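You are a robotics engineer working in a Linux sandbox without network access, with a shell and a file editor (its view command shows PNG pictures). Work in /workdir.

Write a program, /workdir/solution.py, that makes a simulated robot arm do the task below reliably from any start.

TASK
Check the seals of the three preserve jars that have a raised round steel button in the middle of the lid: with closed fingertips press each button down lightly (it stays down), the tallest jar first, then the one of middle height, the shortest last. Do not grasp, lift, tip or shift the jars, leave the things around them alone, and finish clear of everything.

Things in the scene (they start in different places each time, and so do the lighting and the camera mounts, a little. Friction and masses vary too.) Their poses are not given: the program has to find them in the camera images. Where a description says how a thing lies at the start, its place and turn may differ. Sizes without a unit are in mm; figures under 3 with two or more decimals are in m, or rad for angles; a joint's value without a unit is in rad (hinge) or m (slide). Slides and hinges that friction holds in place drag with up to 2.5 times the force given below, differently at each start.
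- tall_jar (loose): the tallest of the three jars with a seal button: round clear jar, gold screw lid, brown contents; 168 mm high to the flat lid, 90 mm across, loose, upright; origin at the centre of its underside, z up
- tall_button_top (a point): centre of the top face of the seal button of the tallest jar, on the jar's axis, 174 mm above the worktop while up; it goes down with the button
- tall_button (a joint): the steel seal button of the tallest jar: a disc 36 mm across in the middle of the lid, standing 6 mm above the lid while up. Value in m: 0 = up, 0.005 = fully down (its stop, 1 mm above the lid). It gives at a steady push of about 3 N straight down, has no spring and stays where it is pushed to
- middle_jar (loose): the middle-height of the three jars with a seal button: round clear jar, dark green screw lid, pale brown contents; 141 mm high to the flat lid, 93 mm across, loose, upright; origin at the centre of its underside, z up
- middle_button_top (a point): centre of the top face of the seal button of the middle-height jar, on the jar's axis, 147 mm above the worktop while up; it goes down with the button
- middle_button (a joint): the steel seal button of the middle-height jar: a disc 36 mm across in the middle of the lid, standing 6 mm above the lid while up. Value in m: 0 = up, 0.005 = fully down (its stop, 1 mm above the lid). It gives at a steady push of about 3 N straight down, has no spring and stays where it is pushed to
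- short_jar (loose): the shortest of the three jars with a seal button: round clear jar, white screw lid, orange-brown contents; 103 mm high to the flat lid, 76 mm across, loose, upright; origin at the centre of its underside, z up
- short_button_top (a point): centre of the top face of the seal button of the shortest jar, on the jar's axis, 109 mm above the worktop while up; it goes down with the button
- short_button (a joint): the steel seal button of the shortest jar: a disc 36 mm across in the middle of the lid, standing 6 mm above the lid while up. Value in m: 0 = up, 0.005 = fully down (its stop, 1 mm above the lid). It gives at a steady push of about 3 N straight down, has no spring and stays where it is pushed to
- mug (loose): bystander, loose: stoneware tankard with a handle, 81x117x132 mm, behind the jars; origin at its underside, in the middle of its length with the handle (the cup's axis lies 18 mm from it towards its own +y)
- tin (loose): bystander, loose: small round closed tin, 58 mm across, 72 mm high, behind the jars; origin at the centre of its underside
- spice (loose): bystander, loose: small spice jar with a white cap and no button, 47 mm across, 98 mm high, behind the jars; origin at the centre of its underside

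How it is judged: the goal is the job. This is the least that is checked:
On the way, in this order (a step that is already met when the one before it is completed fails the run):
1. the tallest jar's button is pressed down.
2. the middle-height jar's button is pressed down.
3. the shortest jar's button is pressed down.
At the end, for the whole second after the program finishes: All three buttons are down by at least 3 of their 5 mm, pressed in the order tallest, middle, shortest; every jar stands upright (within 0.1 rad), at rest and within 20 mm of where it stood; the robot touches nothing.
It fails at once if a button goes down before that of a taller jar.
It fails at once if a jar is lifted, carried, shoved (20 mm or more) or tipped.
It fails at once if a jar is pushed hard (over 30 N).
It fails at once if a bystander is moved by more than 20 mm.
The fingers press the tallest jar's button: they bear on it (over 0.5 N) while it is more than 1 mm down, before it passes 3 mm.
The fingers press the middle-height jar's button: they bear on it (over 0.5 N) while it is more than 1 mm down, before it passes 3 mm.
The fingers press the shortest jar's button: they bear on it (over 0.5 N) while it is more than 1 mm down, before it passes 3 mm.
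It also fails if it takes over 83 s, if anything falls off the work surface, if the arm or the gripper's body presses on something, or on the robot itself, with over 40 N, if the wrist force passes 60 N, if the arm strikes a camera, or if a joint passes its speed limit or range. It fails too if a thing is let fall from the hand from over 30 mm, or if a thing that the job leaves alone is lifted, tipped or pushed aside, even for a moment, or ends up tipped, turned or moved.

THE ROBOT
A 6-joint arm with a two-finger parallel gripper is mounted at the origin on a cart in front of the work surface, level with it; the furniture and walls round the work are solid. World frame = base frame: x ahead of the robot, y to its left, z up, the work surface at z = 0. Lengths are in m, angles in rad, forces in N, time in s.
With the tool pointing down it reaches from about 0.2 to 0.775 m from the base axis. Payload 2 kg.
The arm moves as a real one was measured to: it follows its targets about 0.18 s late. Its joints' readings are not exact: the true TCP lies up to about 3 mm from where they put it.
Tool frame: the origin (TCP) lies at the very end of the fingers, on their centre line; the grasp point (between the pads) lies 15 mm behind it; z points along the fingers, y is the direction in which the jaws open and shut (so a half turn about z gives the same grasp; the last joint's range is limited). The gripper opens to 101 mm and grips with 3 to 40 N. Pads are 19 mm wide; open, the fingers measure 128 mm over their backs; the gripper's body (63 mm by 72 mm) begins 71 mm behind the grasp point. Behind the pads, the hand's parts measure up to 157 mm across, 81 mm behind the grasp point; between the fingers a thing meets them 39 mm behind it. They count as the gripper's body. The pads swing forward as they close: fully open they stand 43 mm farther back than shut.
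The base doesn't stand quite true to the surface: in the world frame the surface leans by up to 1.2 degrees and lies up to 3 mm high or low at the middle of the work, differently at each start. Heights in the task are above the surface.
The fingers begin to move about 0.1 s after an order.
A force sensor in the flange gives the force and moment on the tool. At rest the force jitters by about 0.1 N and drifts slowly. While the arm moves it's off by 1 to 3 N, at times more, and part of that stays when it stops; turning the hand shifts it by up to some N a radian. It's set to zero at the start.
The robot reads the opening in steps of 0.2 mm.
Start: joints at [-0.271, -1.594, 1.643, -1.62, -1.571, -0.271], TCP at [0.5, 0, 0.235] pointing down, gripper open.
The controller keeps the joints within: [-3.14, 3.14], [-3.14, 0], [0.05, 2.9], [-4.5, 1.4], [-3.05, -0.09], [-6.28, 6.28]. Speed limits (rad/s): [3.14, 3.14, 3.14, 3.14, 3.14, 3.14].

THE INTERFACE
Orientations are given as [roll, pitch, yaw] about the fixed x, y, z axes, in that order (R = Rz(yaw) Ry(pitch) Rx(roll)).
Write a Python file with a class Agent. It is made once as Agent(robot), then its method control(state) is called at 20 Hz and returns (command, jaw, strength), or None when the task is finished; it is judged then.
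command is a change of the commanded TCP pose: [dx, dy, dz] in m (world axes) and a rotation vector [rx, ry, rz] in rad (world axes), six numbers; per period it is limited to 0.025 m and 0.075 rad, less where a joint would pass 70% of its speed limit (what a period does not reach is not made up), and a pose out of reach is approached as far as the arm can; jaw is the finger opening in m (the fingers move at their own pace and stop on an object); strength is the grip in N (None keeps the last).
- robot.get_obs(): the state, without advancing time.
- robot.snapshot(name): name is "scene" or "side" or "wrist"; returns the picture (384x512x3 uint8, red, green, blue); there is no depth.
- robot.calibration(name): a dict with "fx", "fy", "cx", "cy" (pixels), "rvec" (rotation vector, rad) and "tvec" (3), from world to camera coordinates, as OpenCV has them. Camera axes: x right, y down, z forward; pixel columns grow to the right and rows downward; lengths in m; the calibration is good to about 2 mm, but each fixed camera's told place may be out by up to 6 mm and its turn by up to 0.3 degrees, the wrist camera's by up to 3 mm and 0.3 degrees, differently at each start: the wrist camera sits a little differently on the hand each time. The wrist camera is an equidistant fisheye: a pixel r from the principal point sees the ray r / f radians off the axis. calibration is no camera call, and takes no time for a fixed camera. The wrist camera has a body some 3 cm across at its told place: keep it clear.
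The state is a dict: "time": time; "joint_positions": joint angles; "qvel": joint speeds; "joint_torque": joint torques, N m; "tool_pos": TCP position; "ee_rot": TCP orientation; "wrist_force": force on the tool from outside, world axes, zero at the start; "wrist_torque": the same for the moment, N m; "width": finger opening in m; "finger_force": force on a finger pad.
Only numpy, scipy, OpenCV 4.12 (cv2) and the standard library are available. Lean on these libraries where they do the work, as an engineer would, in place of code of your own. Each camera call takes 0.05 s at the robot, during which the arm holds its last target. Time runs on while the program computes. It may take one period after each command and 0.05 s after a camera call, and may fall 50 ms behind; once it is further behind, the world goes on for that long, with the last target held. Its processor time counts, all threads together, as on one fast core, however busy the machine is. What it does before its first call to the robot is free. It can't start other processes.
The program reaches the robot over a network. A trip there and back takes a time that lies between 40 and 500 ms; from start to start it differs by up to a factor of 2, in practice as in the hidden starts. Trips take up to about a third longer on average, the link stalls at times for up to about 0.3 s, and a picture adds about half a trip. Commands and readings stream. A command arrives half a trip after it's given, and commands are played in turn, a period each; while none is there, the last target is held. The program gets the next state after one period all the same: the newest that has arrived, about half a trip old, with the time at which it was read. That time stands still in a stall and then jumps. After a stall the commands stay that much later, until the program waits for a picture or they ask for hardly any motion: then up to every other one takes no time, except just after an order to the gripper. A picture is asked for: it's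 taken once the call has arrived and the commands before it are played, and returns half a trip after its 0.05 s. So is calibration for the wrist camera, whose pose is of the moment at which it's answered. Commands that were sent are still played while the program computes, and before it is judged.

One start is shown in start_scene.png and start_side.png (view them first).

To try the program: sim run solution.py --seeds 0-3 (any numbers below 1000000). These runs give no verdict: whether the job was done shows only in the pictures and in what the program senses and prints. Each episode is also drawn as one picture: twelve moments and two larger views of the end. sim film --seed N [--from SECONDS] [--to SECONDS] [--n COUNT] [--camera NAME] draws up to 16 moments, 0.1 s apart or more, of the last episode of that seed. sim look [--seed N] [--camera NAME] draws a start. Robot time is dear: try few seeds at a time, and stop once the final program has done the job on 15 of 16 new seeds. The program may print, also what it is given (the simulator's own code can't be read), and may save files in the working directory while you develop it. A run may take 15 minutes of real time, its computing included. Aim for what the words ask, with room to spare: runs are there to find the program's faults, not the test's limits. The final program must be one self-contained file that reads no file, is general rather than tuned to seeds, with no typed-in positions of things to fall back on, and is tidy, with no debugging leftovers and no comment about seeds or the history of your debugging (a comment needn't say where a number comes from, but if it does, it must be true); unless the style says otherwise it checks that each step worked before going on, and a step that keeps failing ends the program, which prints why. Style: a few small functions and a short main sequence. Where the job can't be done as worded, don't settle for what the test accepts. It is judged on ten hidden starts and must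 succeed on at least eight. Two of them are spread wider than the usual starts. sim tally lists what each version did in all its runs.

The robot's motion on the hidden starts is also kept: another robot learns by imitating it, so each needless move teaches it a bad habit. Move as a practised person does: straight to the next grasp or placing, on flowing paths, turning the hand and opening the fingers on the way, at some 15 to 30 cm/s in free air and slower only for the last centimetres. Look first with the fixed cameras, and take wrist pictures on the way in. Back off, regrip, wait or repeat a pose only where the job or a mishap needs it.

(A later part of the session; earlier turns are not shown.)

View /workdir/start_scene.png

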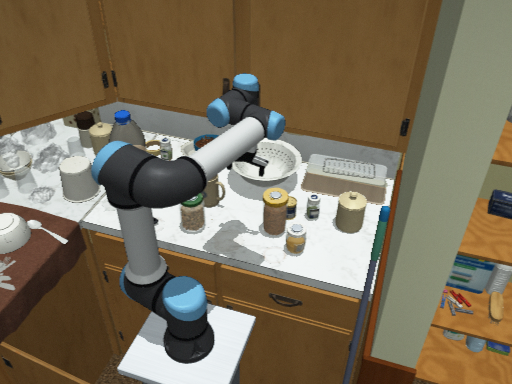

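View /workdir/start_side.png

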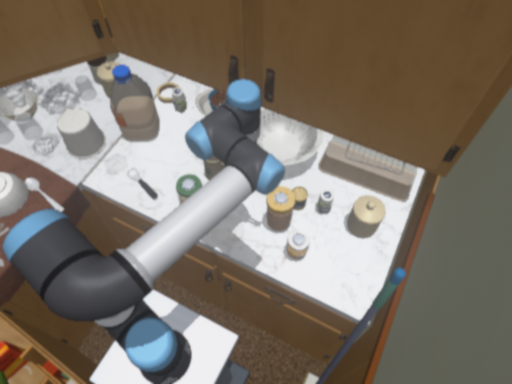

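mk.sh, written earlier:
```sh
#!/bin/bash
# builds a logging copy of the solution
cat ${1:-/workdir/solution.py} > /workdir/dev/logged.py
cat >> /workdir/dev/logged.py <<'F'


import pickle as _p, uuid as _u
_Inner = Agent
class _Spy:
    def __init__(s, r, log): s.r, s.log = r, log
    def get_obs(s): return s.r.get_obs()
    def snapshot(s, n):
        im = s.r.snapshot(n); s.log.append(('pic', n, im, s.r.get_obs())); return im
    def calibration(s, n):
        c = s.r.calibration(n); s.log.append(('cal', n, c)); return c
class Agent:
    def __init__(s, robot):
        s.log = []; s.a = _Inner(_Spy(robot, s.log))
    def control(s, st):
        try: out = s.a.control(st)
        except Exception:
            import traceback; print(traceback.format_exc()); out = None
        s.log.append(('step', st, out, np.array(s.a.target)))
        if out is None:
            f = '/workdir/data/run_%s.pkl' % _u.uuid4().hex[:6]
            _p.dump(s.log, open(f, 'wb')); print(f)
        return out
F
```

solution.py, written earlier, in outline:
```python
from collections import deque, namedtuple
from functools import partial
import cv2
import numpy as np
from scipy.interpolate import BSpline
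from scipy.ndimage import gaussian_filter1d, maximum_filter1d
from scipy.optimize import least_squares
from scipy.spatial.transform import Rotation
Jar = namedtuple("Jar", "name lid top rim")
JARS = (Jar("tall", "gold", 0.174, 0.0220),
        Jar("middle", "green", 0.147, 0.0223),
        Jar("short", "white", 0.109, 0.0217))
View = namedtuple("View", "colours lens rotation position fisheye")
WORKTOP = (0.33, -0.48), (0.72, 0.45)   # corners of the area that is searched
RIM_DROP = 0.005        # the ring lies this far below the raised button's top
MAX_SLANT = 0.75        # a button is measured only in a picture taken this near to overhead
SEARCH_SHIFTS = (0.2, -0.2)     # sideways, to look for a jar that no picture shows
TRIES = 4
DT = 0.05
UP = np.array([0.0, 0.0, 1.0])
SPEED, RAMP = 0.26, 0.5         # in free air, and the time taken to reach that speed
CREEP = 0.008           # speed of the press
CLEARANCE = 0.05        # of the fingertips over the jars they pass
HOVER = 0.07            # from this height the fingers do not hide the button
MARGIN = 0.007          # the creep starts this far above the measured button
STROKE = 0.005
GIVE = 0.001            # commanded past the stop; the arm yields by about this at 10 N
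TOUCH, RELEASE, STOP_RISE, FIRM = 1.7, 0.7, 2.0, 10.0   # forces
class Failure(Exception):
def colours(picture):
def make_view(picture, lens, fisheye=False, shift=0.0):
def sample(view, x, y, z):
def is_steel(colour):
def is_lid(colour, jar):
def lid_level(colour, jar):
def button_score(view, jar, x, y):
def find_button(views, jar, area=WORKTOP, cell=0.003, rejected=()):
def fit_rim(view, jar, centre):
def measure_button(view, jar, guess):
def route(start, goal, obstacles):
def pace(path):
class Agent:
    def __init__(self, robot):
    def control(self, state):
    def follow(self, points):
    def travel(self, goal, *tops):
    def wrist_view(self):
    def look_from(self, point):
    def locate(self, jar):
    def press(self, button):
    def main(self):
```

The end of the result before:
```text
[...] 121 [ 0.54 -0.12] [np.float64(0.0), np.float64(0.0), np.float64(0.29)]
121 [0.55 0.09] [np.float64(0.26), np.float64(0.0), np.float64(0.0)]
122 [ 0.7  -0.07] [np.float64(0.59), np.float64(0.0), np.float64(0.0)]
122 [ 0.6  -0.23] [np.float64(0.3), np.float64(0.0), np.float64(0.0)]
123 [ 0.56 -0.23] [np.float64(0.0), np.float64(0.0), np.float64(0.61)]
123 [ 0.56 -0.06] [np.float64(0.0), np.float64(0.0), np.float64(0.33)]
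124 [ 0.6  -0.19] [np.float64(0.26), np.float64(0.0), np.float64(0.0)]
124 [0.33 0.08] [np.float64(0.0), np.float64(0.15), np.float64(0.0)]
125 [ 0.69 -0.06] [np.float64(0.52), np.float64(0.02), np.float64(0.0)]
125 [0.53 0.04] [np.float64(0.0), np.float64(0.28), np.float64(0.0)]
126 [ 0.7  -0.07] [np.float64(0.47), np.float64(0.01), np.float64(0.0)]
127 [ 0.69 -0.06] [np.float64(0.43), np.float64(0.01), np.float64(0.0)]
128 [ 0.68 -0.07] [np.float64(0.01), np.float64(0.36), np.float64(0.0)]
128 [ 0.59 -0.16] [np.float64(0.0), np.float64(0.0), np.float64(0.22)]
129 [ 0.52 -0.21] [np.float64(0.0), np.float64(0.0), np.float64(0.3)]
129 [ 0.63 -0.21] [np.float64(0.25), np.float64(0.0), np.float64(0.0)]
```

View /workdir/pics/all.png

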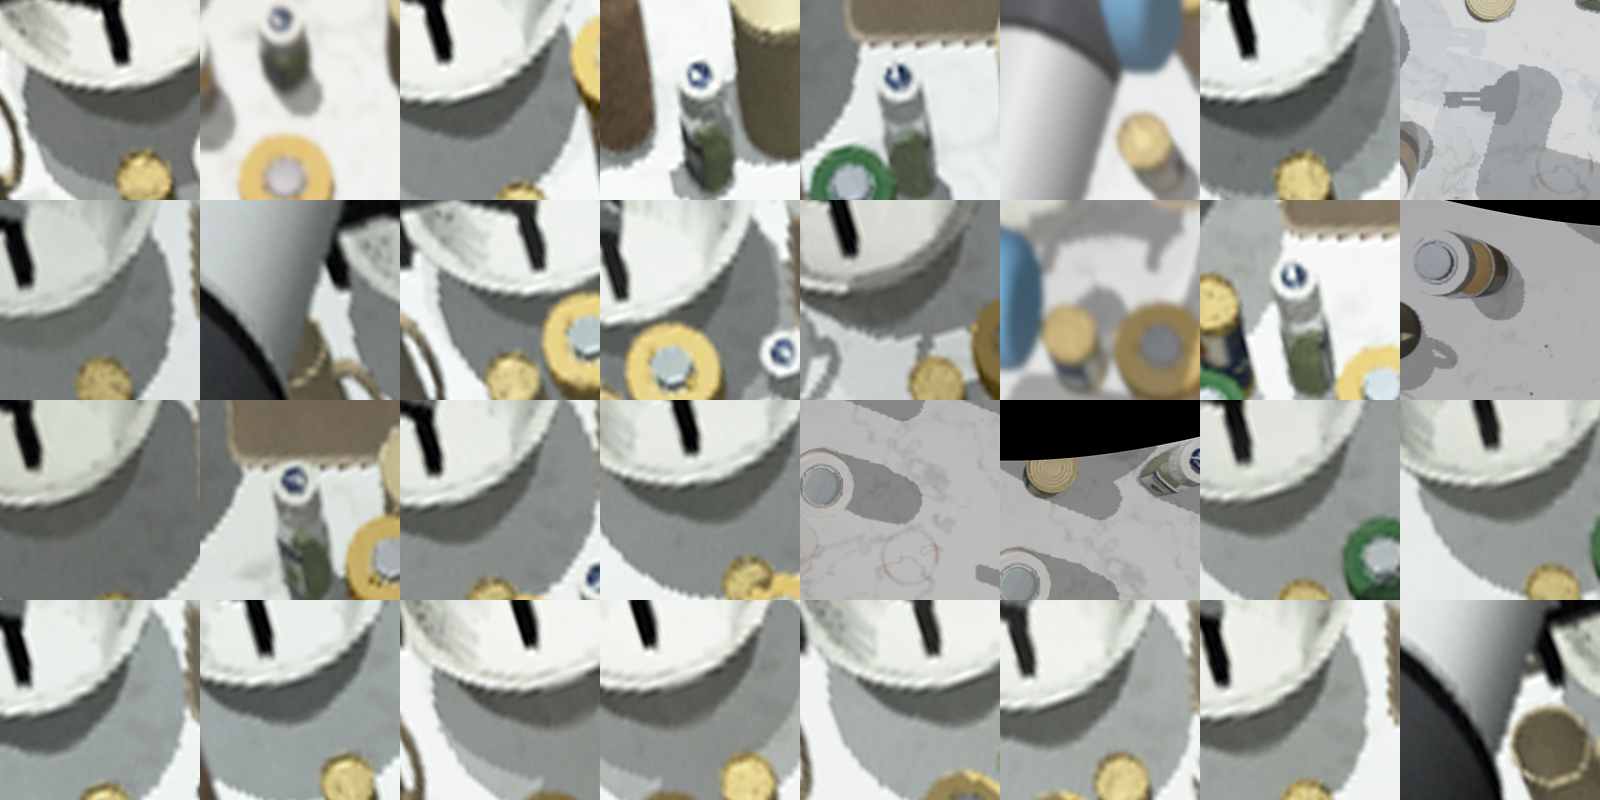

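```bash
cd /workdir; cat > dev/t7.py <<'E'
import sys,pickle,time;sys.path.insert(0,'.');sys.path.insert(0,'dev')
from solution import *
np.set_printoptions(suppress=True,linewidth=200,precision=2)
D=pickle.load(open('data/looks.pkl','rb'));j=JARS[2]
(x0,y0),(x1,y1)=WORKTOP;x,y=np.ogrid[x0:x1:.003,y0:y1:.003]
def score(view,tint,w,hue,agg,dark):
    colour, cell = sample(view, x, y, j.top - RIM_DROP), y[0, 1] - y[0, 0]
    steel, lid, level = is_steel(colour), is_lid(colour, j), lid_level(colour, j);blue=colour[...,0]
    votes = np.zeros(steel.shape)
    for angle in np.arange(16) * np.pi / 8:
        shifts = np.outer([0.004, 0.010, 0.017, 0.021, 0.027], [np.cos(angle), np.sin(angle)]) / cell
        core, face, side, ring, outside = (partial(np.roll, shift=s, axis=(0, 1)) for s in np.rint(shifts).astype(int))
        step = outside(level) - np.minimum(side(level), ring(level))
        votes += (core(steel) & face(steel) & outside(lid) & (step > 0.05)&(outside(level)-face(level)<dark))*np.where(face(blue)-outside(blue)>tint,1,w)
    overhead = np.hypot(x - view.position[0], y - view.position[1]) < 0.6 * view.position[2]
    C=[sample(view, x, y, z) for z in (0.02, 0.035,0.05, 0.065)]
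    contents = np.sum([(c[...,0]<-.15)&(c[...,1]<hue) for c in C], axis=0)>=agg
    return cv2.GaussianBlur(votes / 16 * (contents | (overhead & view.fisheye)), (0, 0), 0.002 / cell) ** 3
VV={s:[make_view(*d[n],n=='wrist') for n in('scene','side','wrist')] for s,d in D.items()}
GT={s:find_button(V,j) for s,V in VV.items()}
import v2;GT[157]=v2.find_button(VV[157][1:2],j,((.4,.2),(.65,.45)));print(GT[157])
for p in [(-1,1,1,1,9),(.015,.75,1,1,9),(.015,.75,-.1,1,9),(.015,.75,-.13,1,9),(.015,.75,-.1,2,9),(.015,.75,-.1,1,.35),(.02,.7,-.1,1,.35),(.01,0,-.1,1,.35),(.02,.7,-.13,1,.3)]:
    R=[]
    for s,V in VV.items():
        sc=sum(score(v,*p) for v in V);near=np.hypot(x-GT[s][0],y-GT[s][1])<.05;R.append((s,sc[near].max(),sc[~near].max()))
    R=np.array(R);a=np.argsort(R[:,1])[:5];b=np.argsort(-R[:,2])[:5]
    print(p,'true',R[a,0],R[a,1],'false',R[b,0],R[b,2],'med false %.2f'%np.median(R[:,2]))
E
python3 dev/t7.py
```

```text
[0.53 0.43 0.11]
(-1, 1, 1, 1, 9) true [157. 111. 142. 151. 154.] [0.17 0.61 0.79 0.88 0.94] false [116. 141. 139. 100. 123.] [0.74 0.66 0.66 0.61 0.61] med false 0.45
(0.015, 0.75, 1, 1, 9) true [157. 114. 111. 142. 151.] [0.17 0.57 0.61 0.79 0.88] false [157. 116. 139. 141. 130.] [0.53 0.31 0.29 0.28 0.26] med false 0.20
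(0.015, 0.75, -0.1, 1, 9) true [157. 114. 111. 142. 151.] [0.17 0.57 0.61 0.79 0.88] false [157. 116. 139. 141. 100.] [0.53 0.29 0.29 0.28 0.26] med false 0.18
(0.015, 0.75, -0.13, 1, 9) true [157. 114. 111. 142. 155.] [0.17 0.57 0.61 0.79 0.84] false [157. 141. 123. 139. 130.] [0.53 0.28 0.26 0.22 0.22] med false 0.11
(0.015, 0.75, -0.1, 2, 9) true [157. 114. 111. 142. 155.] [0.17 0.55 0.61 0.79 0.83] false [157. 141. 139. 100. 123.] [0.53 0.28 0.27 0.26 0.26] med false 0.17
(0.015, 0.75, -0.1, 1, 0.35) true [157. 128. 154. 114. 111.] [0.17 0.17 0.55 0.57 0.61] false [157. 133. 140. 141. 150.] [0.53 0.2  0.17 0.17 0.14] med false 0.08
(0.02, 0.7, -0.1, 1, 0.35) true [157. 128. 114. 154. 111.] [0.17 0.17 0.47 0.53 0.6 ] false [157. 133. 141. 140. 130.] [0.53 0.15 0.14 0.14 0.12] med false 0.07
(0.01, 0, -0.1, 1, 0.35) true [114. 157. 128. 154. 111.] [0.   0.17 0.17 0.55 0.61] false [157. 150. 130. 103. 113.] [0.53 0.14 0.13 0.06 0.03] med false 0.01
(0.02, 0.7, -0.13, 1, 0.3) true [128. 157. 154. 114. 111.] [0.15 0.17 0.4  0.47 0.6 ] false [157. 133. 140. 123. 156.] [0.53 0.14 0.13 0.11 0.11] med false 0.04
```

```bash
cd /workdir; cat > solution.py <<'E'
"""Press the seal buttons of three preserve jars with closed fingertips, tallest first.

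A button is found as a steel disc inside a lid of the right colour, measured in a wrist
picture, and pressed by feel until it meets its stop. A hand pose is (x, y, z, lean): the
fingers point down, leaning back towards the robot only under the wall cabinet.
"""
from collections import deque, namedtuple
from functools import partial

import cv2
import numpy as np
from scipy.interpolate import BSpline
from scipy.ndimage import gaussian_filter1d, maximum_filter1d
from scipy.optimize import least_squares
from scipy.spatial.transform import Rotation

Jar = namedtuple("Jar", "name lid top")
View = namedtuple("View", "colours lens pose fisheye")

JARS = Jar("tall", "gold", 0.174), Jar("middle", "green", 0.147), Jar("short", "white", 0.109)
STROKE = 0.005
RING_RADIUS = 0.0222    # of the steel ring round each button
RING_DROP = 0.005       # from the raised button's top to that ring

WORKTOP = (0.33, -0.48), (0.72, 0.45)   # corners of the area that is searched
SEARCH_SHIFTS = 0.2, -0.2               # sideways, to look for a jar that no picture shows
MAX_SLANT = 0.65        # a button is measured only in a picture taken this near to overhead
TRIES = 5

DT = 0.05
DOWN = np.array([0.0, 0.0, -1.0, 0.0])
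SPEED, RAMP = 0.26, 0.5             # in free air, and the time taken to reach that speed
CREEP = 0.008                       # speed of the press
CLEARANCE = 0.05                    # of the fingertips over the jars they pass
HOVER = 0.07                        # from this distance the fingers do not hide the button
MARGIN = 0.008                      # the creep starts this far above the measured button
LEAN_FROM, LEAN_RATE = 0.57, 5.4    # beyond this x, rad/m: keeps the wrist camera off the cabinet
HALF_PAD = 0.0095

STIFFNESS = 10000       # N/m, roughly, of the arm against a button's stop
TOUCH, RELEASE = 1.8, 1.0           # forces at which contact begins and ends
LEAST_DRAG, FIRM = 2.3, 12.0        # a sliding button pushes back with a force between these
STOP_RISE, NUDGE = 2.0, 4.0         # the rise that marks the stop, and the force added to get it


class Failure(Exception):
    """A step that did not work; the message says why."""


# ---- Finding the buttons

def transform(rotation, position):
    matrix = np.eye(4)
    matrix[:3, :3], matrix[:3, 3] = rotation.as_matrix(), position
    return matrix


def camera_pose(lens):
    return np.linalg.inv(transform(Rotation.from_rotvec(lens["rvec"]), lens["tvec"]))


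def tool_pose(state):
    return transform(Rotation.from_euler("xyz", state["ee_rot"]), state["tool_pos"])


def colours(picture):
    """Log blueness, greenness and lightness against the worktop; shadows hardly alter the first two."""
    log = np.log(cv2.GaussianBlur(picture.astype(np.float32), (0, 0), 0.7) + 4)
    light = log.mean(axis=2)
    pale = (light >= np.percentile(light, 75)) & (np.ptp(log, axis=2) < 0.3)
    red, green, blue = cv2.split(log - np.median(log[pale], axis=0))
    return cv2.merge([blue - (red + green) / 2, green - red, (red + green + blue) / 3])


def sample(view, x, y, z):
    """The colours seen at a grid of world points, NaN outside the picture."""
    p = (np.dstack(np.broadcast_arrays(x, y, z)) - view.pose[:3, 3]) @ view.pose[:3, :3]
    off_axis = np.hypot(p[..., 0], p[..., 1]) + 1e-9
    scale = np.arctan2(off_axis, p[..., 2]) / off_axis if view.fisheye else 1 / p[..., 2]
    u = view.lens["cx"] + view.lens["fx"] * scale * p[..., 0]
    v = view.lens["cy"] + view.lens["fy"] * scale * p[..., 1]
    return cv2.remap(view.colours, np.float32(u), np.float32(v), cv2.INTER_LINEAR,
                     borderValue=(np.nan,) * 3)


def is_steel(colour):
    blue, green, light = cv2.split(colour)
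    return (abs(blue - 0.04) < 0.065) & (abs(green - 0.02) < 0.06) & (light > -1.2)


def is_lid(colour, jar):
    blue, green, light = cv2.split(colour)
    if jar.lid == "gold":
        return (blue < -0.2) & (abs(green + 0.12) < 0.08) & (light > -0.9)
    if jar.lid == "green":
        return (green > 0.12) & (blue < 0.0)
    return (abs(blue + 0.01) < 0.05) & (abs(green) < 0.05) & (light > -1.0)


def lid_level(colour, jar):
    """A channel that steps up from the steel ring to the lid round it."""
    return colour[..., 2] if jar.lid == "white" else -colour[..., 0]


def over_contents(view, x, y):
    """Where orange-brown contents show below the point, or a lid there would hide them."""
    below = np.array([sample(view, x, y, z) for z in (0.02, 0.035, 0.05, 0.065)])
    brown = ((below[..., 0] < -0.15) & (below[..., 1] < -0.13)).any(axis=0)
    eye = view.pose[:3, 3]
    return brown | (view.fisheye & (np.hypot(x - eye[0], y - eye[1]) < 0.6 * eye[2]))


def button_score(view, jar, x, y):
    """From 0 to 1, how much each grid point looks like the centre of the jar's button."""
    colour, cell = sample(view, x, y, jar.top - RING_DROP), y[0, 1] - y[0, 0]
    steel, lid, level, blue = is_steel(colour), is_lid(colour, jar), lid_level(colour, jar), colour[..., 0]
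    votes = np.zeros(steel.shape)
    for angle in np.arange(16) * np.pi / 8:
        shifts = np.outer([0.004, 0.010, 0.017, 0.021, 0.027], [np.cos(angle), np.sin(angle)]) / cell
        core, face, side, ring, outside = (partial(np.roll, shift=shift, axis=(0, 1))
                                           for shift in np.rint(shifts).astype(int))
        step = outside(level) - np.minimum(side(level), ring(level))
        weight = np.where(face(blue) - outside(blue) > 0.015, 1.0, 0.75)
        votes += weight * (core(steel) & face(steel) & outside(lid) & (step > 0.05))
    if jar.lid == "white":      # a round shadow on the white worktop can look much the same
        votes *= over_contents(view, x, y)
    return cv2.GaussianBlur(votes / 16, (0, 0), 0.002 / cell) ** 3


def find_button(views, jar, area=WORKTOP, cell=0.003, least=0.3, rejected=()):
    """The rough place of the jar's button, or None."""
    (x0, y0), (x1, y1) = area
    x, y = np.ogrid[x0:x1:cell, y0:y1:cell]
    score = sum(button_score(view, jar, x, y) for view in views)
    for point in rejected:
        score[np.hypot(x - point[0], y - point[1]) < 0.04] = 0
    i, j = np.unravel_index(score.argmax(), score.shape)
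    return np.array([x[i, 0], y[0, j], jar.top]) if score[i, j] > least else None


def fit_ring(view, jar, centre):
    """The ring's outer edge as a circle (x, y, radius) at its nominal height, and the share that fits."""
    pitch = 0.0002
    angle, radius = np.arange(72)[:, None] * np.pi / 36, np.arange(0.010, 0.029, pitch)
    x, y = centre[0] + radius * np.cos(angle), centre[1] + radius * np.sin(angle)
    colour = sample(view, x, y, jar.top - RING_DROP)
    slope = gaussian_filter1d(lid_level(colour, jar), 2, order=1) / pitch
    edges = (slope > 25) & (slope == maximum_filter1d(slope, 9)) & (radius < 0.027)
    rays = np.flatnonzero(edges.any(axis=1) & is_steel(colour)[:, 0] & is_lid(colour, jar)[:, -8])
    if len(rays) < 12:
        return centre, 0.0
    last = -1 - edges[rays, ::-1].argmax(axis=1)
    fit = least_squares(lambda c: np.hypot(x[rays, last] - c[0], y[rays, last] - c[1]) - c[2],
                        [*centre[:2], RING_RADIUS], loss="cauchy", f_scale=0.0004)
    return fit.x, np.sum(abs(fit.fun) < 0.0007) / len(angle)


def measure_button(view, jar, guess):
    """The top of the button from one wrist picture, or None if that does not show it well."""
    circle = find_button([view], jar, (guess[:2] - 0.06, guess[:2] + 0.06), cell=0.0015, least=0.05)
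    if circle is None:
        return None
    for _ in range(2):
        circle, share = fit_ring(view, jar, circle)
    eye = view.pose[:3, 3]
    ray = np.array([*circle[:2], jar.top - RING_DROP]) - eye
    button = eye + ray * RING_RADIUS / circle[2] + [0, 0, RING_DROP]    # its size gives the range
    slant = np.arctan2(np.hypot(*ray[:2]), -ray[2])
    return button if share >= 0.5 and slant < MAX_SLANT and abs(button[2] - jar.top) < 0.02 else None


# ---- Paths

def lean_at(point):
    return np.clip((point[0] - LEAN_FROM) * LEAN_RATE, 0.0, 0.6)


def viewing_pose(button):
    lean = lean_at(button)
    return np.array([*(button + HOVER * np.array([-np.sin(lean), 0, np.cos(lean)])), lean])


def pressing_pose(button):
    lean = lean_at(button)
    return np.array([*button[:2], button[2] + MARGIN + HALF_PAD * np.sin(lean), lean])


def route(start, goal, tops):
    """Poses along a rounded path: up, over the jar tops that lie on the way, and down to the goal."""
    line, distance = np.linspace(start, goal, 50), np.linalg.norm(goal[:2] - start[:2])
    if distance < 0.04:
        return line
    passed = [top[2] + CLEARANCE for top in tops
              if np.linalg.norm(line[:, :2] - top[:2], axis=1).min() < 0.12]
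    bend = min(0.1 / distance, 0.5)
    level = start + np.outer([0, bend, 1 - bend, 1], goal - start)
    level[:, 2] = max(start[2], goal[2], *passed)
    spline = BSpline([0, 0, 0, 1, 2, 3, 4, 4, 4], np.vstack([start, level, goal]), 2)
    return spline(np.linspace(0, 4, 200))


def pace(path):
    """One pose of the path for each period, with a soft start and stop."""
    arc = np.r_[0, np.linalg.norm(np.diff(path, axis=0) * [1, 1, 1, 0.2], axis=1).cumsum()]
    duration = max(arc[-1] / SPEED, 0.6 * RAMP) + RAMP
    t = np.arange(DT / 2, duration, DT)
    done = np.cumsum(np.sin(np.pi / 2 * np.minimum(np.minimum(t, duration - t) / RAMP, 1)) ** 2)
    return np.column_stack([np.interp(done / done[-1] * arc[-1], arc, axis) for axis in path.T])


# ---- The job: each step is a generator of commands

class Agent:
    def __init__(self, robot):
        self.robot = robot
        self.forces = deque(maxlen=30)
        self.views, self.pressed = [], []
        self.steps = self.main()

    def control(self, state):
        self.state = state
        self.forces.append(state["wrist_force"][2])
        return next(self.steps, None)

    def follow(self, poses):
        for pose in poses:
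            (*shift, lean), self.target = pose - self.target, pose
            yield [*shift, 0.0, -lean, 0.0], 0.0, 20.0

    def travel(self, goal, *tops):
        yield from self.follow(pace(route(self.target, goal, [*self.pressed, *tops])))

    def first_look(self):
        for name in ("scene", "side"):
            lens = self.robot.calibration(name)
            self.views.append(View(colours(self.robot.snapshot(name)), lens, camera_pose(lens), False))
        self.wrist_lens = self.robot.calibration("wrist")
        self.mount = np.linalg.inv(tool_pose(self.state)) @ camera_pose(self.wrist_lens)
        self.wrist_look()

    def wrist_look(self):
        picture = self.robot.snapshot("wrist")
        pose = tool_pose(self.robot.get_obs()) @ self.mount
        self.views.append(View(colours(picture), self.wrist_lens, pose, True))

    def look_from(self, pose):
        yield from self.travel(pose)
        yield from self.follow([pose] * 5)      # the arm lags behind its target
        self.wrist_look()

    def measure(self, jar, guess):
        """Measure the button in the nearest wrist picture, taking a closer one only if need be."""
        nearest = min(self.views[2:], key=lambda view: np.linalg.norm(view.pose[:3, 3] - guess))
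        button = measure_button(nearest, jar, guess)
        if button is None:
            yield from self.look_from(viewing_pose(guess))
            button = measure_button(self.views[-1], jar, guess)
        return button

    def press(self):
        """Creep down until a stop is felt; return the way made in contact, or None if nothing is there.

        Readings come late, so the target is put only one stroke and a light push below the lowest
        height at which the fingers are known to be free: no delay can then build up a hard push.
        """
        start = free = self.target[2]
        loads, held = [], 0
        while start - free < 2.5 * MARGIN:
            z = self.state["tool_pos"][2]
            if not loads:
                unloaded = np.median(self.forces)
            push, drag = self.forces[-1] - unloaded, np.median(loads or [0.0])
            if push > FIRM or (free - z > 0.8 * STROKE and LEAST_DRAG < drag < push - STOP_RISE):
                return free - z
            if z < start + 0.001 and push > (RELEASE if loads else TOUCH):
                loads.append(push)
            else:
                free, loads, held = min(free, z), [], 0
            force = drag + STOP_RISE + NUDGE * (1 + int(held))      # a nudge more for each second held
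            room = self.target[2] - (free - STROKE - force / STIFFNESS)
            held += DT * (room < CREEP * DT)
            yield from self.follow([self.target + np.clip(room, 0, CREEP * DT) * DOWN])
        return None

    def check_seal(self, jar):
        """Find the jar's button and press it; a place that turns out to hold none is passed over."""
        shifts, rejected = list(SEARCH_SHIFTS), []
        for _ in range(TRIES):
            guess = find_button(self.views, jar, rejected=rejected)
            if guess is None:
                if not shifts:
                    break
                yield from self.look_from(self.home + [0, shifts.pop(0), 0, 0])
                continue
            button = yield from self.measure(jar, guess)
            if button is not None:
                yield from self.travel(pressing_pose(button), button)
                way = yield from self.press()
                if way is not None:
                    return button, way
            rejected.append(guess)
        raise Failure(f"the {jar.name} jar's button was not found")

    def main(self):
        self.home = self.target = np.array([*self.state["tool_pos"], 0.0])
        self.first_look()
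        try:
            for jar in JARS:
                button, way = yield from self.check_seal(jar)
                if self.state["width"] > 0.003:
                    raise Failure("the fingers did not close")
                if way < 0.7 * STROKE:
                    raise Failure(f"the {jar.name} jar's button gave only {1000 * way:.1f} mm")
                print(f"The {jar.name} jar's button went down {1000 * way:.1f} mm to its stop.")
                self.pressed.append(button)
        except Failure as failure:
            print(f"Stopped: {failure}.")
        rise = max(JARS[0].top + CLEARANCE - self.target[2], 0.0)
        yield from self.travel(self.target - rise * DOWN)
E
cat > dev/ana.py <<'E'
import pickle,sys,glob,numpy as np;sys.path.insert(0,'.')
import solution as S
from solution import *
np.set_printoptions(suppress=True,linewidth=220,precision=1)
def load(f):
    L=pickle.load(open(f,'rb'));cal={}
    for e in L:
        if e[0]=='cal':cal.setdefault(e[1],e[2])
    st=[e for e in L if e[0]=='step'];mount=np.linalg.inv(tool_pose(st[0][1]))@camera_pose(cal['wrist'])
    V=[View(colours(e[2]),cal[e[1]],tool_pose(e[3])@mount if e[1]=='wrist' else camera_pose(cal[e[1]]),e[1]=='wrist') for e in L if e[0]=='pic']
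    P=np.array([e[1]['tool_pos'] for e in st]);F=np.array([e[1]['wrist_force'][2] for e in st]);T=np.array([e[3] for e in st])
    stops=[]
    for j in JARS:
        m=np.flatnonzero((abs(P[:,2]-j.top+.003)<.014)&(F>4));stops.append(m[P[m,2].argmin()])
    return V,P,F,T,stops,st
if __name__=='__main__':
  for f in [a for a in sys.argv[1:] if a!='-f']:
    V,P,F,T,stops,st=load(f);print(f,'wrist pics',len(V)-2,'end err',(P[stops[2],:2]-T[stops[2]-12,:2])*1e3)
    for j,k in zip(JARS,stops):
        lean=T[k-12,3] if T.shape[1]>3 else 0
        top=P[k]+[0,0,.0052-HALF_PAD*np.sin(lean)]
        on=k
        while F[on-1]>np.median(F[k-80:k-35])+2:on-=1
        base=np.median(F[on-30:on]);cr=np.flatnonzero((P[:on,2]<top[2]+.012)&(np.arange(on)>on-45))
        out=''
        for v in V[2:]:
            b=measure_button(v,j,top);r=top-v.pose[:3,3]
            if b is not None:out+=' (%.2f %s)'%(np.arctan2(np.hypot(*r[:2]),-r[2]),(b-top)*1e3)
        print('  %-6s'%j.name,(top*1e3).round(),'lean %.2f drag %.1f peak %.1f noise %+.1f/%+.1f contact %.1fs'%(lean,np.median(F[on:on+10])-base,F[k-10:k+10].max()-base,(F[cr[:-1]]-base).min(),(F[cr[:-1]]-base).max(),(k-on)*.05),out)
        if '-f' in sys.argv:print(F[k-60:k+6])
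E
python3 dev/ana.py data/run_{6e593b,079da3,a8ad2e,96aa17}.pkl; dev/mk.sh; sim run dev/logged.py --seeds 101,137,114,139
```

```text
data/run_6e593b.pkl wrist pics 4 end err [0.2 0.1]
  tall   [ 510. -239.  175.] lean 0.00 drag 5.0 peak 10.1 noise -0.5/+0.4 contact 1.2s  (0.32 [-0.2  0.1  0.6])
  middle [570.  35. 151.] lean 0.00 drag 3.9 peak 10.1 noise -0.4/+0.4 contact 1.0s  (0.15 [-0.3 -1.2  4.5]) (0.34 [ 0.8 -0.1  4.1])
  short  [463. 231. 115.] lean 0.00 drag 5.5 peak 9.4 noise -0.6/+0.9 contact 1.2s  (0.34 [-0.4 -0.2 -0.2])
data/run_079da3.pkl wrist pics 4 end err [0.3 0.1]
  tall   [494.  66. 176.] lean 0.00 drag 4.8 peak 9.8 noise -0.5/+0.9 contact 0.9s  (0.45 [ 0.6 -0.6  1.4]) (0.34 [-0.1 -0.   0. ])
  middle [ 481. -365.  150.] lean 0.00 drag 6.8 peak 12.8 noise -0.9/+0.4 contact 1.9s  (0.34 [0.8 0.2 2.5])
  short  [570. 288. 110.] lean 0.00 drag 3.8 peak 8.1 noise -1.0/+0.6 contact 1.0s  (0.63 [ 0.  -0.7  2.1]) (0.33 [-0.  -0.1  0.3])
data/run_a8ad2e.pkl wrist pics 4 end err [0.3 0.1]
  tall   [540. -74. 172.] lean 0.00 drag 4.2 peak 11.0 noise -0.5/+0.7 contact 1.0s  (0.35 [-0.9 -0.4 -1.7]) (0.32 [-0.2 -0.   0.2]) (0.63 [ 0.9 -0.7  2.2])
  middle [ 483. -229.  143.] lean 0.00 drag 4.5 peak 8.6 noise -0.7/+0.4 contact 1.0s  (0.64 [1.2 3.4 4.4]) (0.33 [0.9 0.1 3.6])
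  short  [520. 188. 108.] lean 0.00 drag 4.3 peak 9.4 noise -0.7/+1.0 contact 1.2s  (0.59 [ 0.7 -0.7  2.3]) (0.33 [-0.9 -0.1 -1.3])
data/run_96aa17.pkl wrist pics 4 end err [ 0.2 -0.2]
  tall   [459. 224. 179.] lean 0.00 drag 7.1 peak 12.2 noise -0.8/+0.3 contact 1.0s  (0.34 [-0.1 -0.1 -2.9])
  middle [496.  35. 152.] lean 0.00 drag 3.7 peak 10.3 noise -0.7/+0.3 contact 1.0s  (0.36 [0.8 0.4 1.6]) (0.62 [-1.   5.1  1.2]) (0.33 [ 0.5  0.1 -0.1])
  short  [ 547. -281.  115.] lean 0.00 drag 4.1 peak 8.2 noise -0.7/+0.8 contact 1.0s  (0.33 [-0.   0.2 -1.9])
seed 101: ran (19.87 s, 0.05 s of it while the program computed)
  peaks (forces smoothed over 0.04 s; joint_speed as a share of its limit): {'wrist_N': 11.61, 'joint_speed': 0.18}
  printed:
    The tall jar's button went down 5.4 mm to its stop.
    The middle jar's button went down 5.5 mm to its stop.
    The short jar's button went down 5.3 mm to its stop.
    /workdir/data/run_528a7b.pkl
seed 137: ran (19.5 s, 0.05 s of it while the program computed)
  peaks (forces smoothed over 0.04 s; joint_speed as a share of its limit): {'wrist_N': 17.72, 'joint_speed': 0.21}
  printed:
    The tall jar's button went down 5.3 mm to its stop.
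    The middle jar's button went down 5.2 mm to its stop.
    The short jar's button went down 5.2 mm to its stop.
    /workdir/data/run_cdce0d.pkl
seed 114: ran (19.83 s, 0.05 s of it while the program computed)
  peaks (forces smoothed over 0.04 s; joint_speed as a share of its limit): {'wrist_N': 12.61, 'joint_speed': 0.19}
  printed:
    The tall jar's button went down 6.1 mm to its stop.
    The middle jar's button went down 5.6 mm to its stop.
    The short jar's button went down 5.4 mm to its stop.
    /workdir/data/run_2f112d.pkl
seed 139: ran (19.63 s, 0.05 s of it while the program computed)
  peaks (forces smoothed over 0.04 s; joint_speed as a share of its limit): {'wrist_N': 13.93, 'joint_speed': 0.23}
  printed:
    The tall jar's button went down 5.2 mm to its stop.
    The middle jar's button went down 5.3 mm to its stop.
    The short jar's button went down 5.6 mm to its stop.
    /workdir/data/run_cda6e6.pkl
seed 101 drawn, picture: /workdir/pics/film_13_101.png
seed 114 drawn, picture: /workdir/pics/film_13_114.png
seed 137 drawn, picture: /workdir/pics/film_13_137.png
seed 139 drawn, picture: /workdir/pics/film_13_139.png
4 run
```

```bash
cd /workdir; python3 dev/ana.py -f data/run_{528a7b,cdce0d,2f112d,cda6e6}.pkl; sim film --seed 101 --from 2.5 --to 10 --n 12 --camera side
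```

View /workdir/pics/film_13_139.png

```text
data/run_528a7b.pkl wrist pics 2 end err [0.3 0. ]
  tall   [ 641. -178.  176.] lean 0.38 drag 5.8 peak 10.3 noise -0.8/+0.9 contact 2.0s  (0.06 [-0.4  0.2  0.5])
[-0.2  0.   0.7  0.5  0.4 -0.2 -0.7 -1.  -0.6 -0.2 -0.6 -0.4 -0.3 -0.   0.  -0.2 -0.1 -0.2 -0.  -0.3  1.5  3.2  5.2  5.5  5.4  5.3  5.9  5.6  5.7  6.   6.2  5.5  5.6  5.7  5.6  5.8  5.7  6.4  6.6  6.8  7.   6.9  7.
  7.1  7.   7.   7.1  7.2  7.1  6.9  7.2  7.1  7.1  7.3  8.4  8.6  9.2  9.5  9.9 10.1 10.1 10.1 10.   8.2  4.  -0.5]
  middle [452.  36. 144.] lean 0.00 drag 5.3 peak 9.9 noise -0.7/+0.8 contact 1.0s  (0.48 [-0.2  0.   6.3])
[-0.5  0.2  0.1  0.7  0.2 -0.3 -0.8 -1.2 -0.4 -0.6 -0.5 -0.1 -0.  -0.1 -0.4 -0.  -0.1  0.1 -0.5 -0.1  0.   0.3  0.7  0.3  0.3  0.2  0.5  0.1  0.3  0.5  0.8  0.7  0.8  0.6  1.   0.2  0.3  0.1  0.1 -0.   4.4  5.8  5.6
  5.4  5.2  5.2  5.   5.5  6.1  6.3  6.5  6.5  5.9  5.3  8.2  8.9  9.3  9.6 10.1  9.9 10.   9.9  9.9  8.1  8.1  2.8]
  short  [581. 198. 107.] lean 0.06 drag 6.4 peak 11.6 noise -0.4/+0.4 contact 1.0s  (0.59 [-0.3 -0.   1.8])
[ 0.4  0.3  1.4  2.2  1.4  1.   0.2 -0.5 -0.9 -0.6 -0.8 -0.3 -0.6  0.2  0.5  0.4  0.   0.7  0.2  0.1  0.4  0.5  0.2  0.2  0.4  0.4  0.1  0.6  0.7  0.7  0.6  0.   0.3  0.3  0.8  0.7  0.4  0.7  0.5  0.1  0.1  6.6  6.9
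  6.5  6.7  6.6  6.9  6.8  6.8  6.3  6.8  6.8  6.8  6.9  7.4  7.3  8.1 10.6 10.9 11.5 11.8 11.6 11.8 11.9 12.  11.8]
data/run_cdce0d.pkl wrist pics 3 end err [ 0.5 -0. ]
  tall   [608. 234. 173.] lean 0.21 drag 6.2 peak 9.1 noise -0.5/+0.3 contact 1.1s  (0.18 [-0.3 -0.  -1.6])
[ 0.8  0.2 -0.6  0.2  0.3 -0.4  0.5 -0.5  0.8  2.2  2.8  2.3  1.2  2.1 -0.3  0.1  1.   0.6  0.4  0.2  0.6  0.8  0.6  0.6  0.4  0.2  1.   0.7  1.   1.   0.6  0.8  0.8  0.7  0.7  0.5  0.3  2.1  6.   6.7  7.1  7.   7.
  6.8  6.9  6.9  7.   6.8  6.9  6.9  7.6  7.6  7.7  9.   9.4  9.5  9.8  9.7  9.6  9.8  9.7  9.6  9.6  8.3  4.1  1.2]
  middle [ 420. -115.  147.] lean 0.00 drag 5.9 peak 16.5 noise -0.5/+1.1 contact 1.0s  (0.26 [-0.4  0.2  1.6])
[ 0.9  1.2  1.5  0.8  0.8  1.   1.3  0.2  0.1  0.7  0.8  0.2  0.6  0.5  0.8  0.4  0.4  0.3  0.8  0.6  1.   0.7  0.6  0.5  0.2  0.3  0.6  0.7  0.7  0.8  0.5  1.   1.   1.3  1.7  1.5  1.2  0.9  0.9  0.6  0.3  6.5  6.3
  6.8  6.6  6.5  6.3  6.7  6.5  6.3  6.2  6.8  6.6  6.6  9.4 13.6 15.4 16.2 16.6 17.1 17.1 17.  16.9 15.7 13.3  4.9]
  short  [491.  84. 108.] lean 0.00 drag 5.5 peak 14.5 noise -0.7/+0.1 contact 1.0s  (0.40 [-0.5  0.1 -3. ]) (0.46 [-1.8  0.8 -1.4]) (0.62 [ 0.8 -1.9  0.4])
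[ 0.9  1.9  1.1  1.   1.6  0.9  1.1  1.1 -0.1 -0.5  0.7  0.3  1.3  1.2  1.6  1.7  2.5  1.1  0.3 -0.4 -0.1  0.3 -0.4  0.3 -0.2 -0.  -0.1  0.  -0.5  0.2 -0.3 -0.3  0.3  0.3  0.2 -0.1  0.   0.3  0.3  0.   5.8  5.5  5.3
  5.2  5.7  5.7  5.8  5.8  5.7  5.8  5.3  5.5  5.7  5.8 10.9 12.5 13.3 14.1 14.5 14.7 14.8 14.7 14.6 14.6 14.5 11.7]
data/run_2f112d.pkl wrist pics 2 end err [ 0.3 -0.3]
  tall   [455. -34. 173.] lean 0.00 drag 6.6 peak 9.1 noise -0.4/+0.6 contact 1.9s  (0.51 [-0.2  0.1 -2. ])
[ 0.3  0.2 -1.2 -0.4 -0.2 -0.2 -0.3  0.3  0.  -0.5  0.1  0.1  0.4 -0.2  0.  -0.5 -0.4 -0.5 -0.5 -0.5 -0.   0.4  0.4  6.3  6.6  6.5  6.5  6.3  6.4  6.3  6.7  6.4  5.9  6.2  6.6  6.3  6.4  6.1  5.9  5.6  6.1  5.8  5.9
  5.9  5.8  6.   6.1  5.9  6.   5.9  5.9  6.   5.9  6.   6.   5.8  7.4  8.2  8.2  8.5  8.7  8.8  8.7  8.7  8.9  8.9]
  middle [472. 111. 145.] lean 0.00 drag 3.9 peak 7.5 noise -1.0/+0.6 contact 1.0s  (0.54 [-0.1  0.1  3.9])
[-0.1 -0.3 -1.6 -1.2 -0.6 -0.6 -0.8 -0.7 -0.2 -0.2  0.1  0.  -0.1 -0.3 -0.2 -0.5 -0.5 -0.7 -0.2 -0.4 -0.5 -0.4 -0.2  0.2 -0.1 -0.  -0.   0.1 -0.3 -1.1 -0.9 -0.3 -0.6 -0.2 -0.2 -0.1 -0.  -0.   0.5  0.4  4.   4.   3.7
  3.5  3.3  3.6  3.9  4.2  3.7  3.7  4.1  4.   3.9  3.9  4.   3.7  6.1  6.5  6.7  6.8  6.9  7.1  7.2  7.2  7.3  7.2]
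  short  [ 413. -188.  109.] lean 0.00 drag 4.9 peak 12.4 noise -0.9/+0.5 contact 1.1s  (0.33 [-0.3  0.3 -0.9])
[-0.3  0.1 -0.3 -0.3 -0.4 -0.4 -0.1  0.8 -0.2 -0.1  0.4  0.8  0.   0.3 -0.4  0.1 -0.2 -0.5 -0.3 -0.2 -1.1  0.2 -0.2 -0.7 -0.7 -0.5 -0.7 -0.9 -0.8 -0.7 -0.7 -0.7 -0.6 -0.3 -0.1  0.2 -0.1  0.3 -0.1  4.8  5.2  5.3  5.2
  4.6  4.6  4.4  4.7  4.5  4.   4.2  4.4  4.3  4.5  4.5  9.1  9.7 10.6 11.3 11.7 12.1 11.8 12.1 12.1 12.1 12.  10.8]
data/run_cda6e6.pkl wrist pics 2 end err [ 0.4 -0.2]
  tall   [471. 179. 179.] lean 0.00 drag 4.2 peak 12.2 noise -0.7/+0.7 contact 1.1s  (0.35 [-0.3 -0.1  0.4])
[ 0.3  0.3  0.3  0.3  0.  -1.6 -1.8 -1.3 -1.  -0.6  0.4  0.9  0.5 -0.5 -0.6  0.1  0.5  0.3  0.6  0.8  0.9  0.6  0.7  0.6  0.1 -0.2 -0.1  0.2  0.2 -0.  -0.   0.2 -0.1 -0.  -0.  -0.1  0.2  1.7  4.9  4.8  4.4  4.1  4.7
  4.3  4.2  4.2  4.5  4.2  3.9  4.4  4.   9.1 10.7 11.2 11.7 11.9 12.2 12.3 12.3 12.2 12.4 10.9  5.3 -1.2 -1.6 -1.3]
  middle [482. -89. 150.] lean 0.00 drag 5.7 peak 13.1 noise -1.0/+0.5 contact 1.2s  (0.48 [-0.2  0.1  6. ])
[-0.7 -0.3 -0.5 -0.4  0.1  0.3  0.1  0.1  0.2  0.4  0.1  0.1 -0.4  0.1  0.2  0.2  0.5  0.4  0.2 -0.2 -0.7 -0.4 -0.5 -0.5 -0.7 -0.6 -0.8 -0.9 -0.8 -0.5  0.   0.6  0.4  0.4  0.4  0.3 -0.1  2.8  2.8  6.1  6.1  5.6  5.6
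  6.   5.9  5.7  5.9  5.6  5.3  5.4  5.6  8.9  9.7 11.  11.7 12.5 12.7 12.8 12.8 13.  13.2 12.   6.7  3.3 -0.8 -0.7]
  short  [ 630. -201.  109.] lean 0.32 drag 5.1 peak 8.5 noise -0.8/+0.5 contact 2.0s  (0.60 [-0.5  0.3 -1.7])
[-1.3 -0.9 -0.8 -0.4 -1.4 -1.  -1.  -0.9 -0.8 -0.5 -0.5 -1.  -0.8 -0.7 -0.5 -0.4 -0.2 -0.1 -0.2  0.1  2.2  4.3  4.7  4.7  4.6  4.5  4.3  4.8  4.7  4.9  4.9  4.5  4.7  4.7  4.7  4.6  4.7  4.6  4.6  5.   5.2  5.3  5.4
  5.5  5.6  5.7  5.6  5.6  5.6  5.9  6.6  7.1  7.5  7.3  7.4  7.6  7.8  7.7  7.7  7.9  7.8  8.   3.9 -0.6 -1.4 -1. ]
picture: /workdir/pics/part_0_101.png
```

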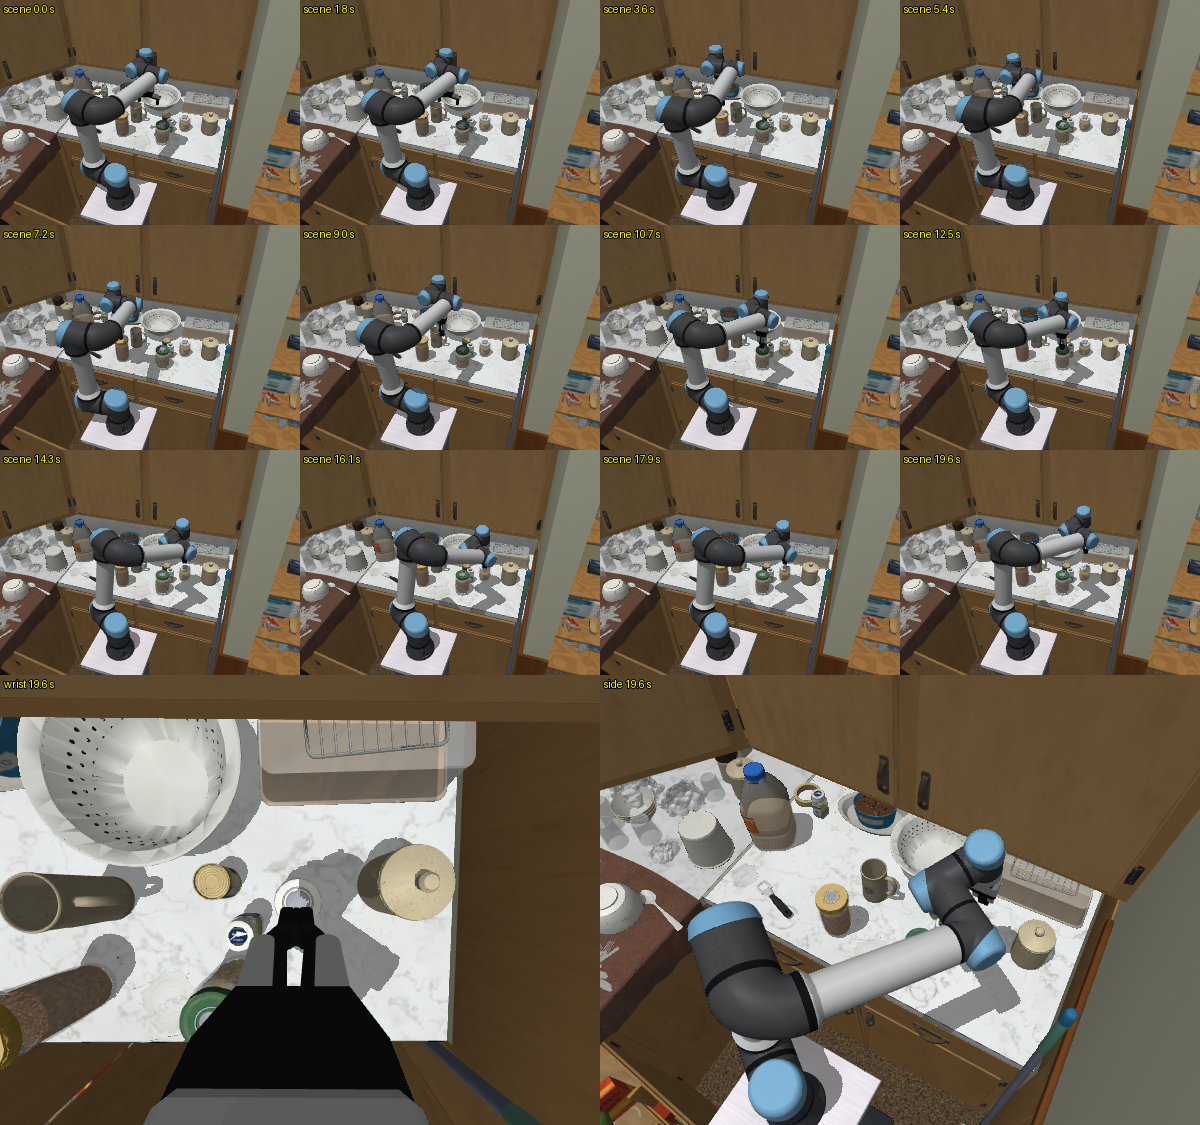

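View /workdir/pics/part_0_101.png

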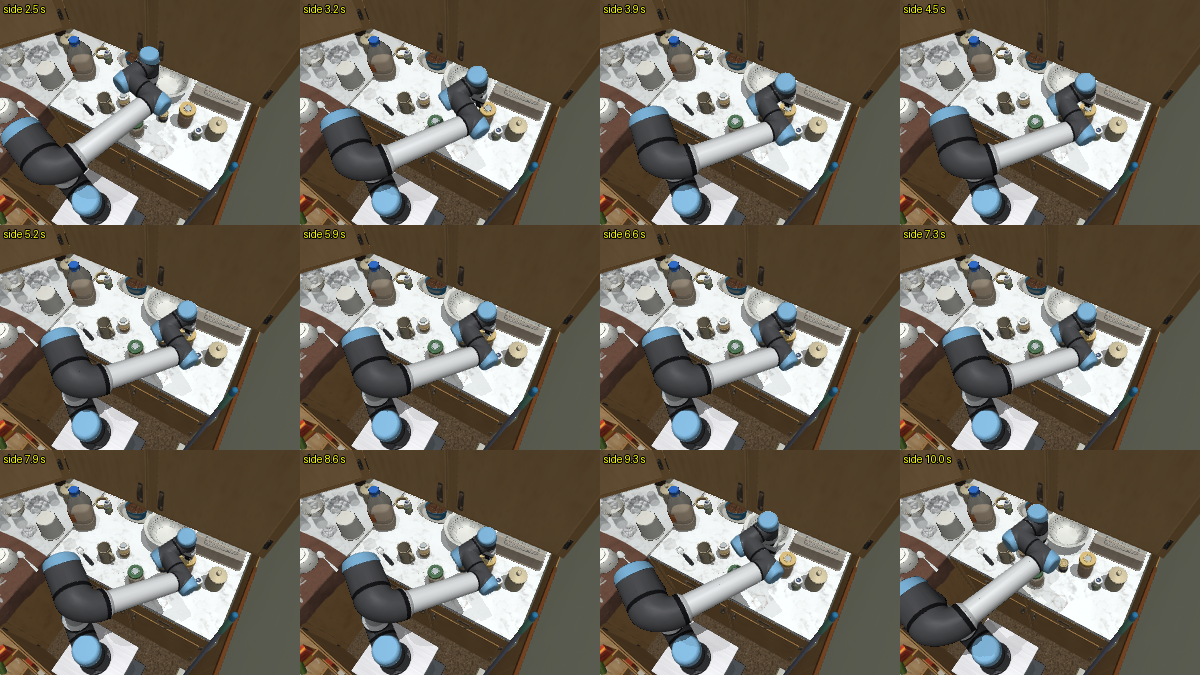

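```bash
cd /workdir; python3 - <<'E'
import sys;sys.path.insert(0,'dev')
from ana import *
R=[]
for f in '6e593b 079da3 a8ad2e 96aa17 528a7b cdce0d 2f112d cda6e6'.split():
    V,P,F,T,stops,st=load(f'data/run_{f}.pkl')
    for k in stops:
        base=np.median(F[k-80:k-35]);on=k
        while F[on-1]>base+2:on-=1
        touch=(P[on-1,2]+P[on,2])/2;over=touch-.005-T[k-30:k,2].min();r=np.hypot(*P[k,:2]);K=(F[k-5:k+3].max()-base)/over
        R.append((r,T[k-12,3] if T.shape[1]>3 else 0,(P[on-1,2]-P[on,2])*1e3,K/1e3,K*r*r))
for r in sorted(R):print('r %.2f lean %.2f gap %.2f K %.1f Kr2 %.0f'%r)
E
```

```text
r 0.44 lean 0.00 gap 0.22 K 15.4 Kr2 2924
r 0.45 lean 0.00 gap 0.35 K 12.7 Kr2 2606
r 0.45 lean 0.00 gap 0.47 K 11.1 Kr2 2292
r 0.46 lean 0.00 gap 1.26 K 8.8 Kr2 1835
r 0.49 lean 0.00 gap 0.54 K 9.9 Kr2 2335
r 0.49 lean 0.00 gap 0.14 K 11.9 Kr2 2874
r 0.50 lean 0.00 gap 0.32 K 12.1 Kr2 2999
r 0.50 lean 0.00 gap 0.21 K 13.2 Kr2 3269
r 0.50 lean 0.00 gap 0.43 K 12.4 Kr2 3072
r 0.50 lean 0.00 gap 0.24 K 13.2 Kr2 3364
r 0.51 lean 0.00 gap 0.15 K 13.1 Kr2 3425
r 0.52 lean 0.00 gap 0.31 K 11.4 Kr2 3057
r 0.54 lean 0.00 gap 0.27 K 10.1 Kr2 2894
r 0.54 lean 0.00 gap 0.25 K 12.7 Kr2 3758
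r 0.55 lean 0.00 gap 0.24 K 10.9 Kr2 3325
r 0.56 lean 0.00 gap 0.22 K 11.3 Kr2 3599
r 0.57 lean 0.00 gap 0.25 K 11.6 Kr2 3774
r 0.60 lean 0.00 gap 0.25 K 9.3 Kr2 3385
r 0.61 lean 0.06 gap 0.22 K 10.3 Kr2 3869
r 0.61 lean 0.00 gap 0.24 K 9.5 Kr2 3585
r 0.64 lean 0.00 gap 0.25 K 9.5 Kr2 3858
r 0.65 lean 0.21 gap 0.19 K 8.5 Kr2 3597
r 0.66 lean 0.32 gap 0.26 K 5.9 Kr2 2599
r 0.67 lean 0.38 gap 0.17 K 6.6 Kr2 2931
```

```bash
cd /workdir; python3 - <<'E'
s=open('solution.py').read()
def rep(a,b):
    global s
    assert a in s,a
    s=s.replace(a,b)
rep('Jar = namedtuple("Jar", "name lid top")\n','# top: height of the raised button; ring: radius of the steel ring round it, as it shows on that lid\nJar = namedtuple("Jar", "name lid top ring")\n')
rep('JARS = Jar("tall", "gold", 0.174), Jar("middle", "green", 0.147), Jar("short", "white", 0.109)\n','JARS = (Jar("tall", "gold", 0.174, 0.0222),\n        Jar("middle", "green", 0.147, 0.0225),\n        Jar("short", "white", 0.109, 0.0222))\n')
rep('RING_RADIUS = 0.0222    # of the steel ring round each button\n','')
rep("top to that ring","top to the ring")
rep('RING_RADIUS','jar.ring')
rep("STIFFNESS = 10000       # N/m, roughly, of the arm against a button's stop\n","ARM_STIFFNESS = 3000                # N m/rad, roughly; over the reach squared it gives N/m\n")
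rep("        loads, held = [], 0\n        while","        stiffness = ARM_STIFFNESS / np.sum(self.target[:2] ** 2)\n        loads, held = [], 0\n        while")
rep("force / STIFFNESS","force / stiffness")
open('solution.py','w').write(s)
E
dev/mk.sh; sim run dev/logged.py --seeds 2001-2004 | tee dev/o1.txt; python3 dev/ana.py $(grep -o '/workdir/data/run.*pkl' dev/o1.txt)
```

```text
seed 2001: ran (19.45 s, 0.05 s of it while the program computed)
  peaks (forces smoothed over 0.04 s; joint_speed as a share of its limit): {'wrist_N': 9.85, 'joint_speed': 0.19}
  printed:
    The tall jar's button went down 5.4 mm to its stop.
    The middle jar's button went down 5.5 mm to its stop.
    The short jar's button went down 5.3 mm to its stop.
    /workdir/data/run_0daa31.pkl
seed 2002: ran (19.6 s, 0.05 s of it while the program computed)
  peaks (forces smoothed over 0.04 s; joint_speed as a share of its limit): {'wrist_N': 11.63, 'joint_speed': 0.19}
  printed:
    The tall jar's button went down 5.4 mm to its stop.
    The middle jar's button went down 5.3 mm to its stop.
    The short jar's button went down 5.5 mm to its stop.
    /workdir/data/run_a4dd4e.pkl
seed 2003: ran (19.57 s, 0.05 s of it while the program computed)
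  peaks (forces smoothed over 0.04 s; joint_speed as a share of its limit): {'wrist_N': 12.27, 'joint_speed': 0.19}
  printed:
    The tall jar's button went down 5.2 mm to its stop.
    The middle jar's button went down 5.3 mm to its stop.
    The short jar's button went down 5.3 mm to its stop.
    /workdir/data/run_f2fe24.pkl
seed 2004: ran (19.99 s, 0.05 s of it while the program computed)
  peaks (forces smoothed over 0.04 s; joint_speed as a share of its limit): {'wrist_N': 13.97, 'joint_speed': 0.21}
  printed:
    The tall jar's button went down 5.5 mm to its stop.
    The middle jar's button went down 5.5 mm to its stop.
    The short jar's button went down 5.5 mm to its stop.
    /workdir/data/run_339d16.pkl
seed 2001 drawn, picture: /workdir/pics/film_17_2001.png
seed 2002 drawn, picture: /workdir/pics/film_17_2002.png
seed 2003 drawn, picture: /workdir/pics/film_17_2003.png
seed 2004 drawn, picture: /workdir/pics/film_17_2004.png
4 run
/workdir/data/run_0daa31.pkl wrist pics 2 end err [ 0.3 -0.3]
  tall   [540. 212. 169.] lean 0.00 drag 6.7 peak 8.0 noise -1.1/+3.0 contact 0.6s  (0.34 [-0.1  0.   0.7])
  middle [ 583. -112.  148.] lean 0.07 drag 5.3 peak 9.3 noise -0.9/+0.7 contact 1.2s  (0.40 [-0.3  0.2  1.4])
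  short  [ 469. -137.  111.] lean 0.00 drag 5.9 peak 9.7 noise -0.7/+0.3 contact 1.2s  (0.54 [-0.4  0.2  0.6])
/workdir/data/run_a4dd4e.pkl wrist pics 3 end err [ 0.3 -0.3]
  tall   [440. 221. 178.] lean 0.00 drag 7.1 peak 9.7 noise -0.7/+1.2 contact 1.2s  (0.34 [-0.1 -0.1 -0.3])
  middle [443.  54. 151.] lean 0.00 drag 5.5 peak 8.4 noise -0.5/+0.5 contact 1.1s  (0.53 [-0.1  0.   3.7]) (0.61 [-3.8  2.5  1.5])
  short  [ 481. -258.  113.] lean 0.00 drag 7.3 peak 10.2 noise -1.3/+0.4 contact 1.0s  (0.32 [-0.3  0.3 -3.1])
/workdir/data/run_f2fe24.pkl wrist pics 2 end err [ 0.2 -0.1]
  tall   [525. 154. 171.] lean 0.00 drag 4.5 peak 11.6 noise -0.7/+1.2 contact 1.1s  (0.61 [-0.3 -0.  -1.4])
  middle [ 494. -275.  148.] lean 0.00 drag 5.0 peak 10.8 noise -1.2/+0.4 contact 1.2s  (0.33 [-0.3  0.2 -3.4])
  short  [485. -42. 107.] lean 0.00 drag 3.6 peak 6.9 noise -1.3/+0.7 contact 1.2s  (0.34 [-0.2  0.1 -0.2])
/workdir/data/run_339d16.pkl wrist pics 3 end err [ 0.4 -0.3]
  tall   [618. 265. 177.] lean 0.26 drag 6.2 peak 10.3 noise -0.4/+0.8 contact 1.2s  (0.31 [-0.4 -0.1 -2.8])
  middle [ 509. -131.  150.] lean 0.00 drag 6.9 peak 10.3 noise -0.8/+0.7 contact 1.2s  (0.53 [-0.3  0.1 -2.3])
  short  [ 551. -320.  112.] lean 0.00 drag 7.3 peak 13.5 noise -0.8/+0.1 contact 1.2s  (0.34 [-0.4  0.4 -3.5])
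```

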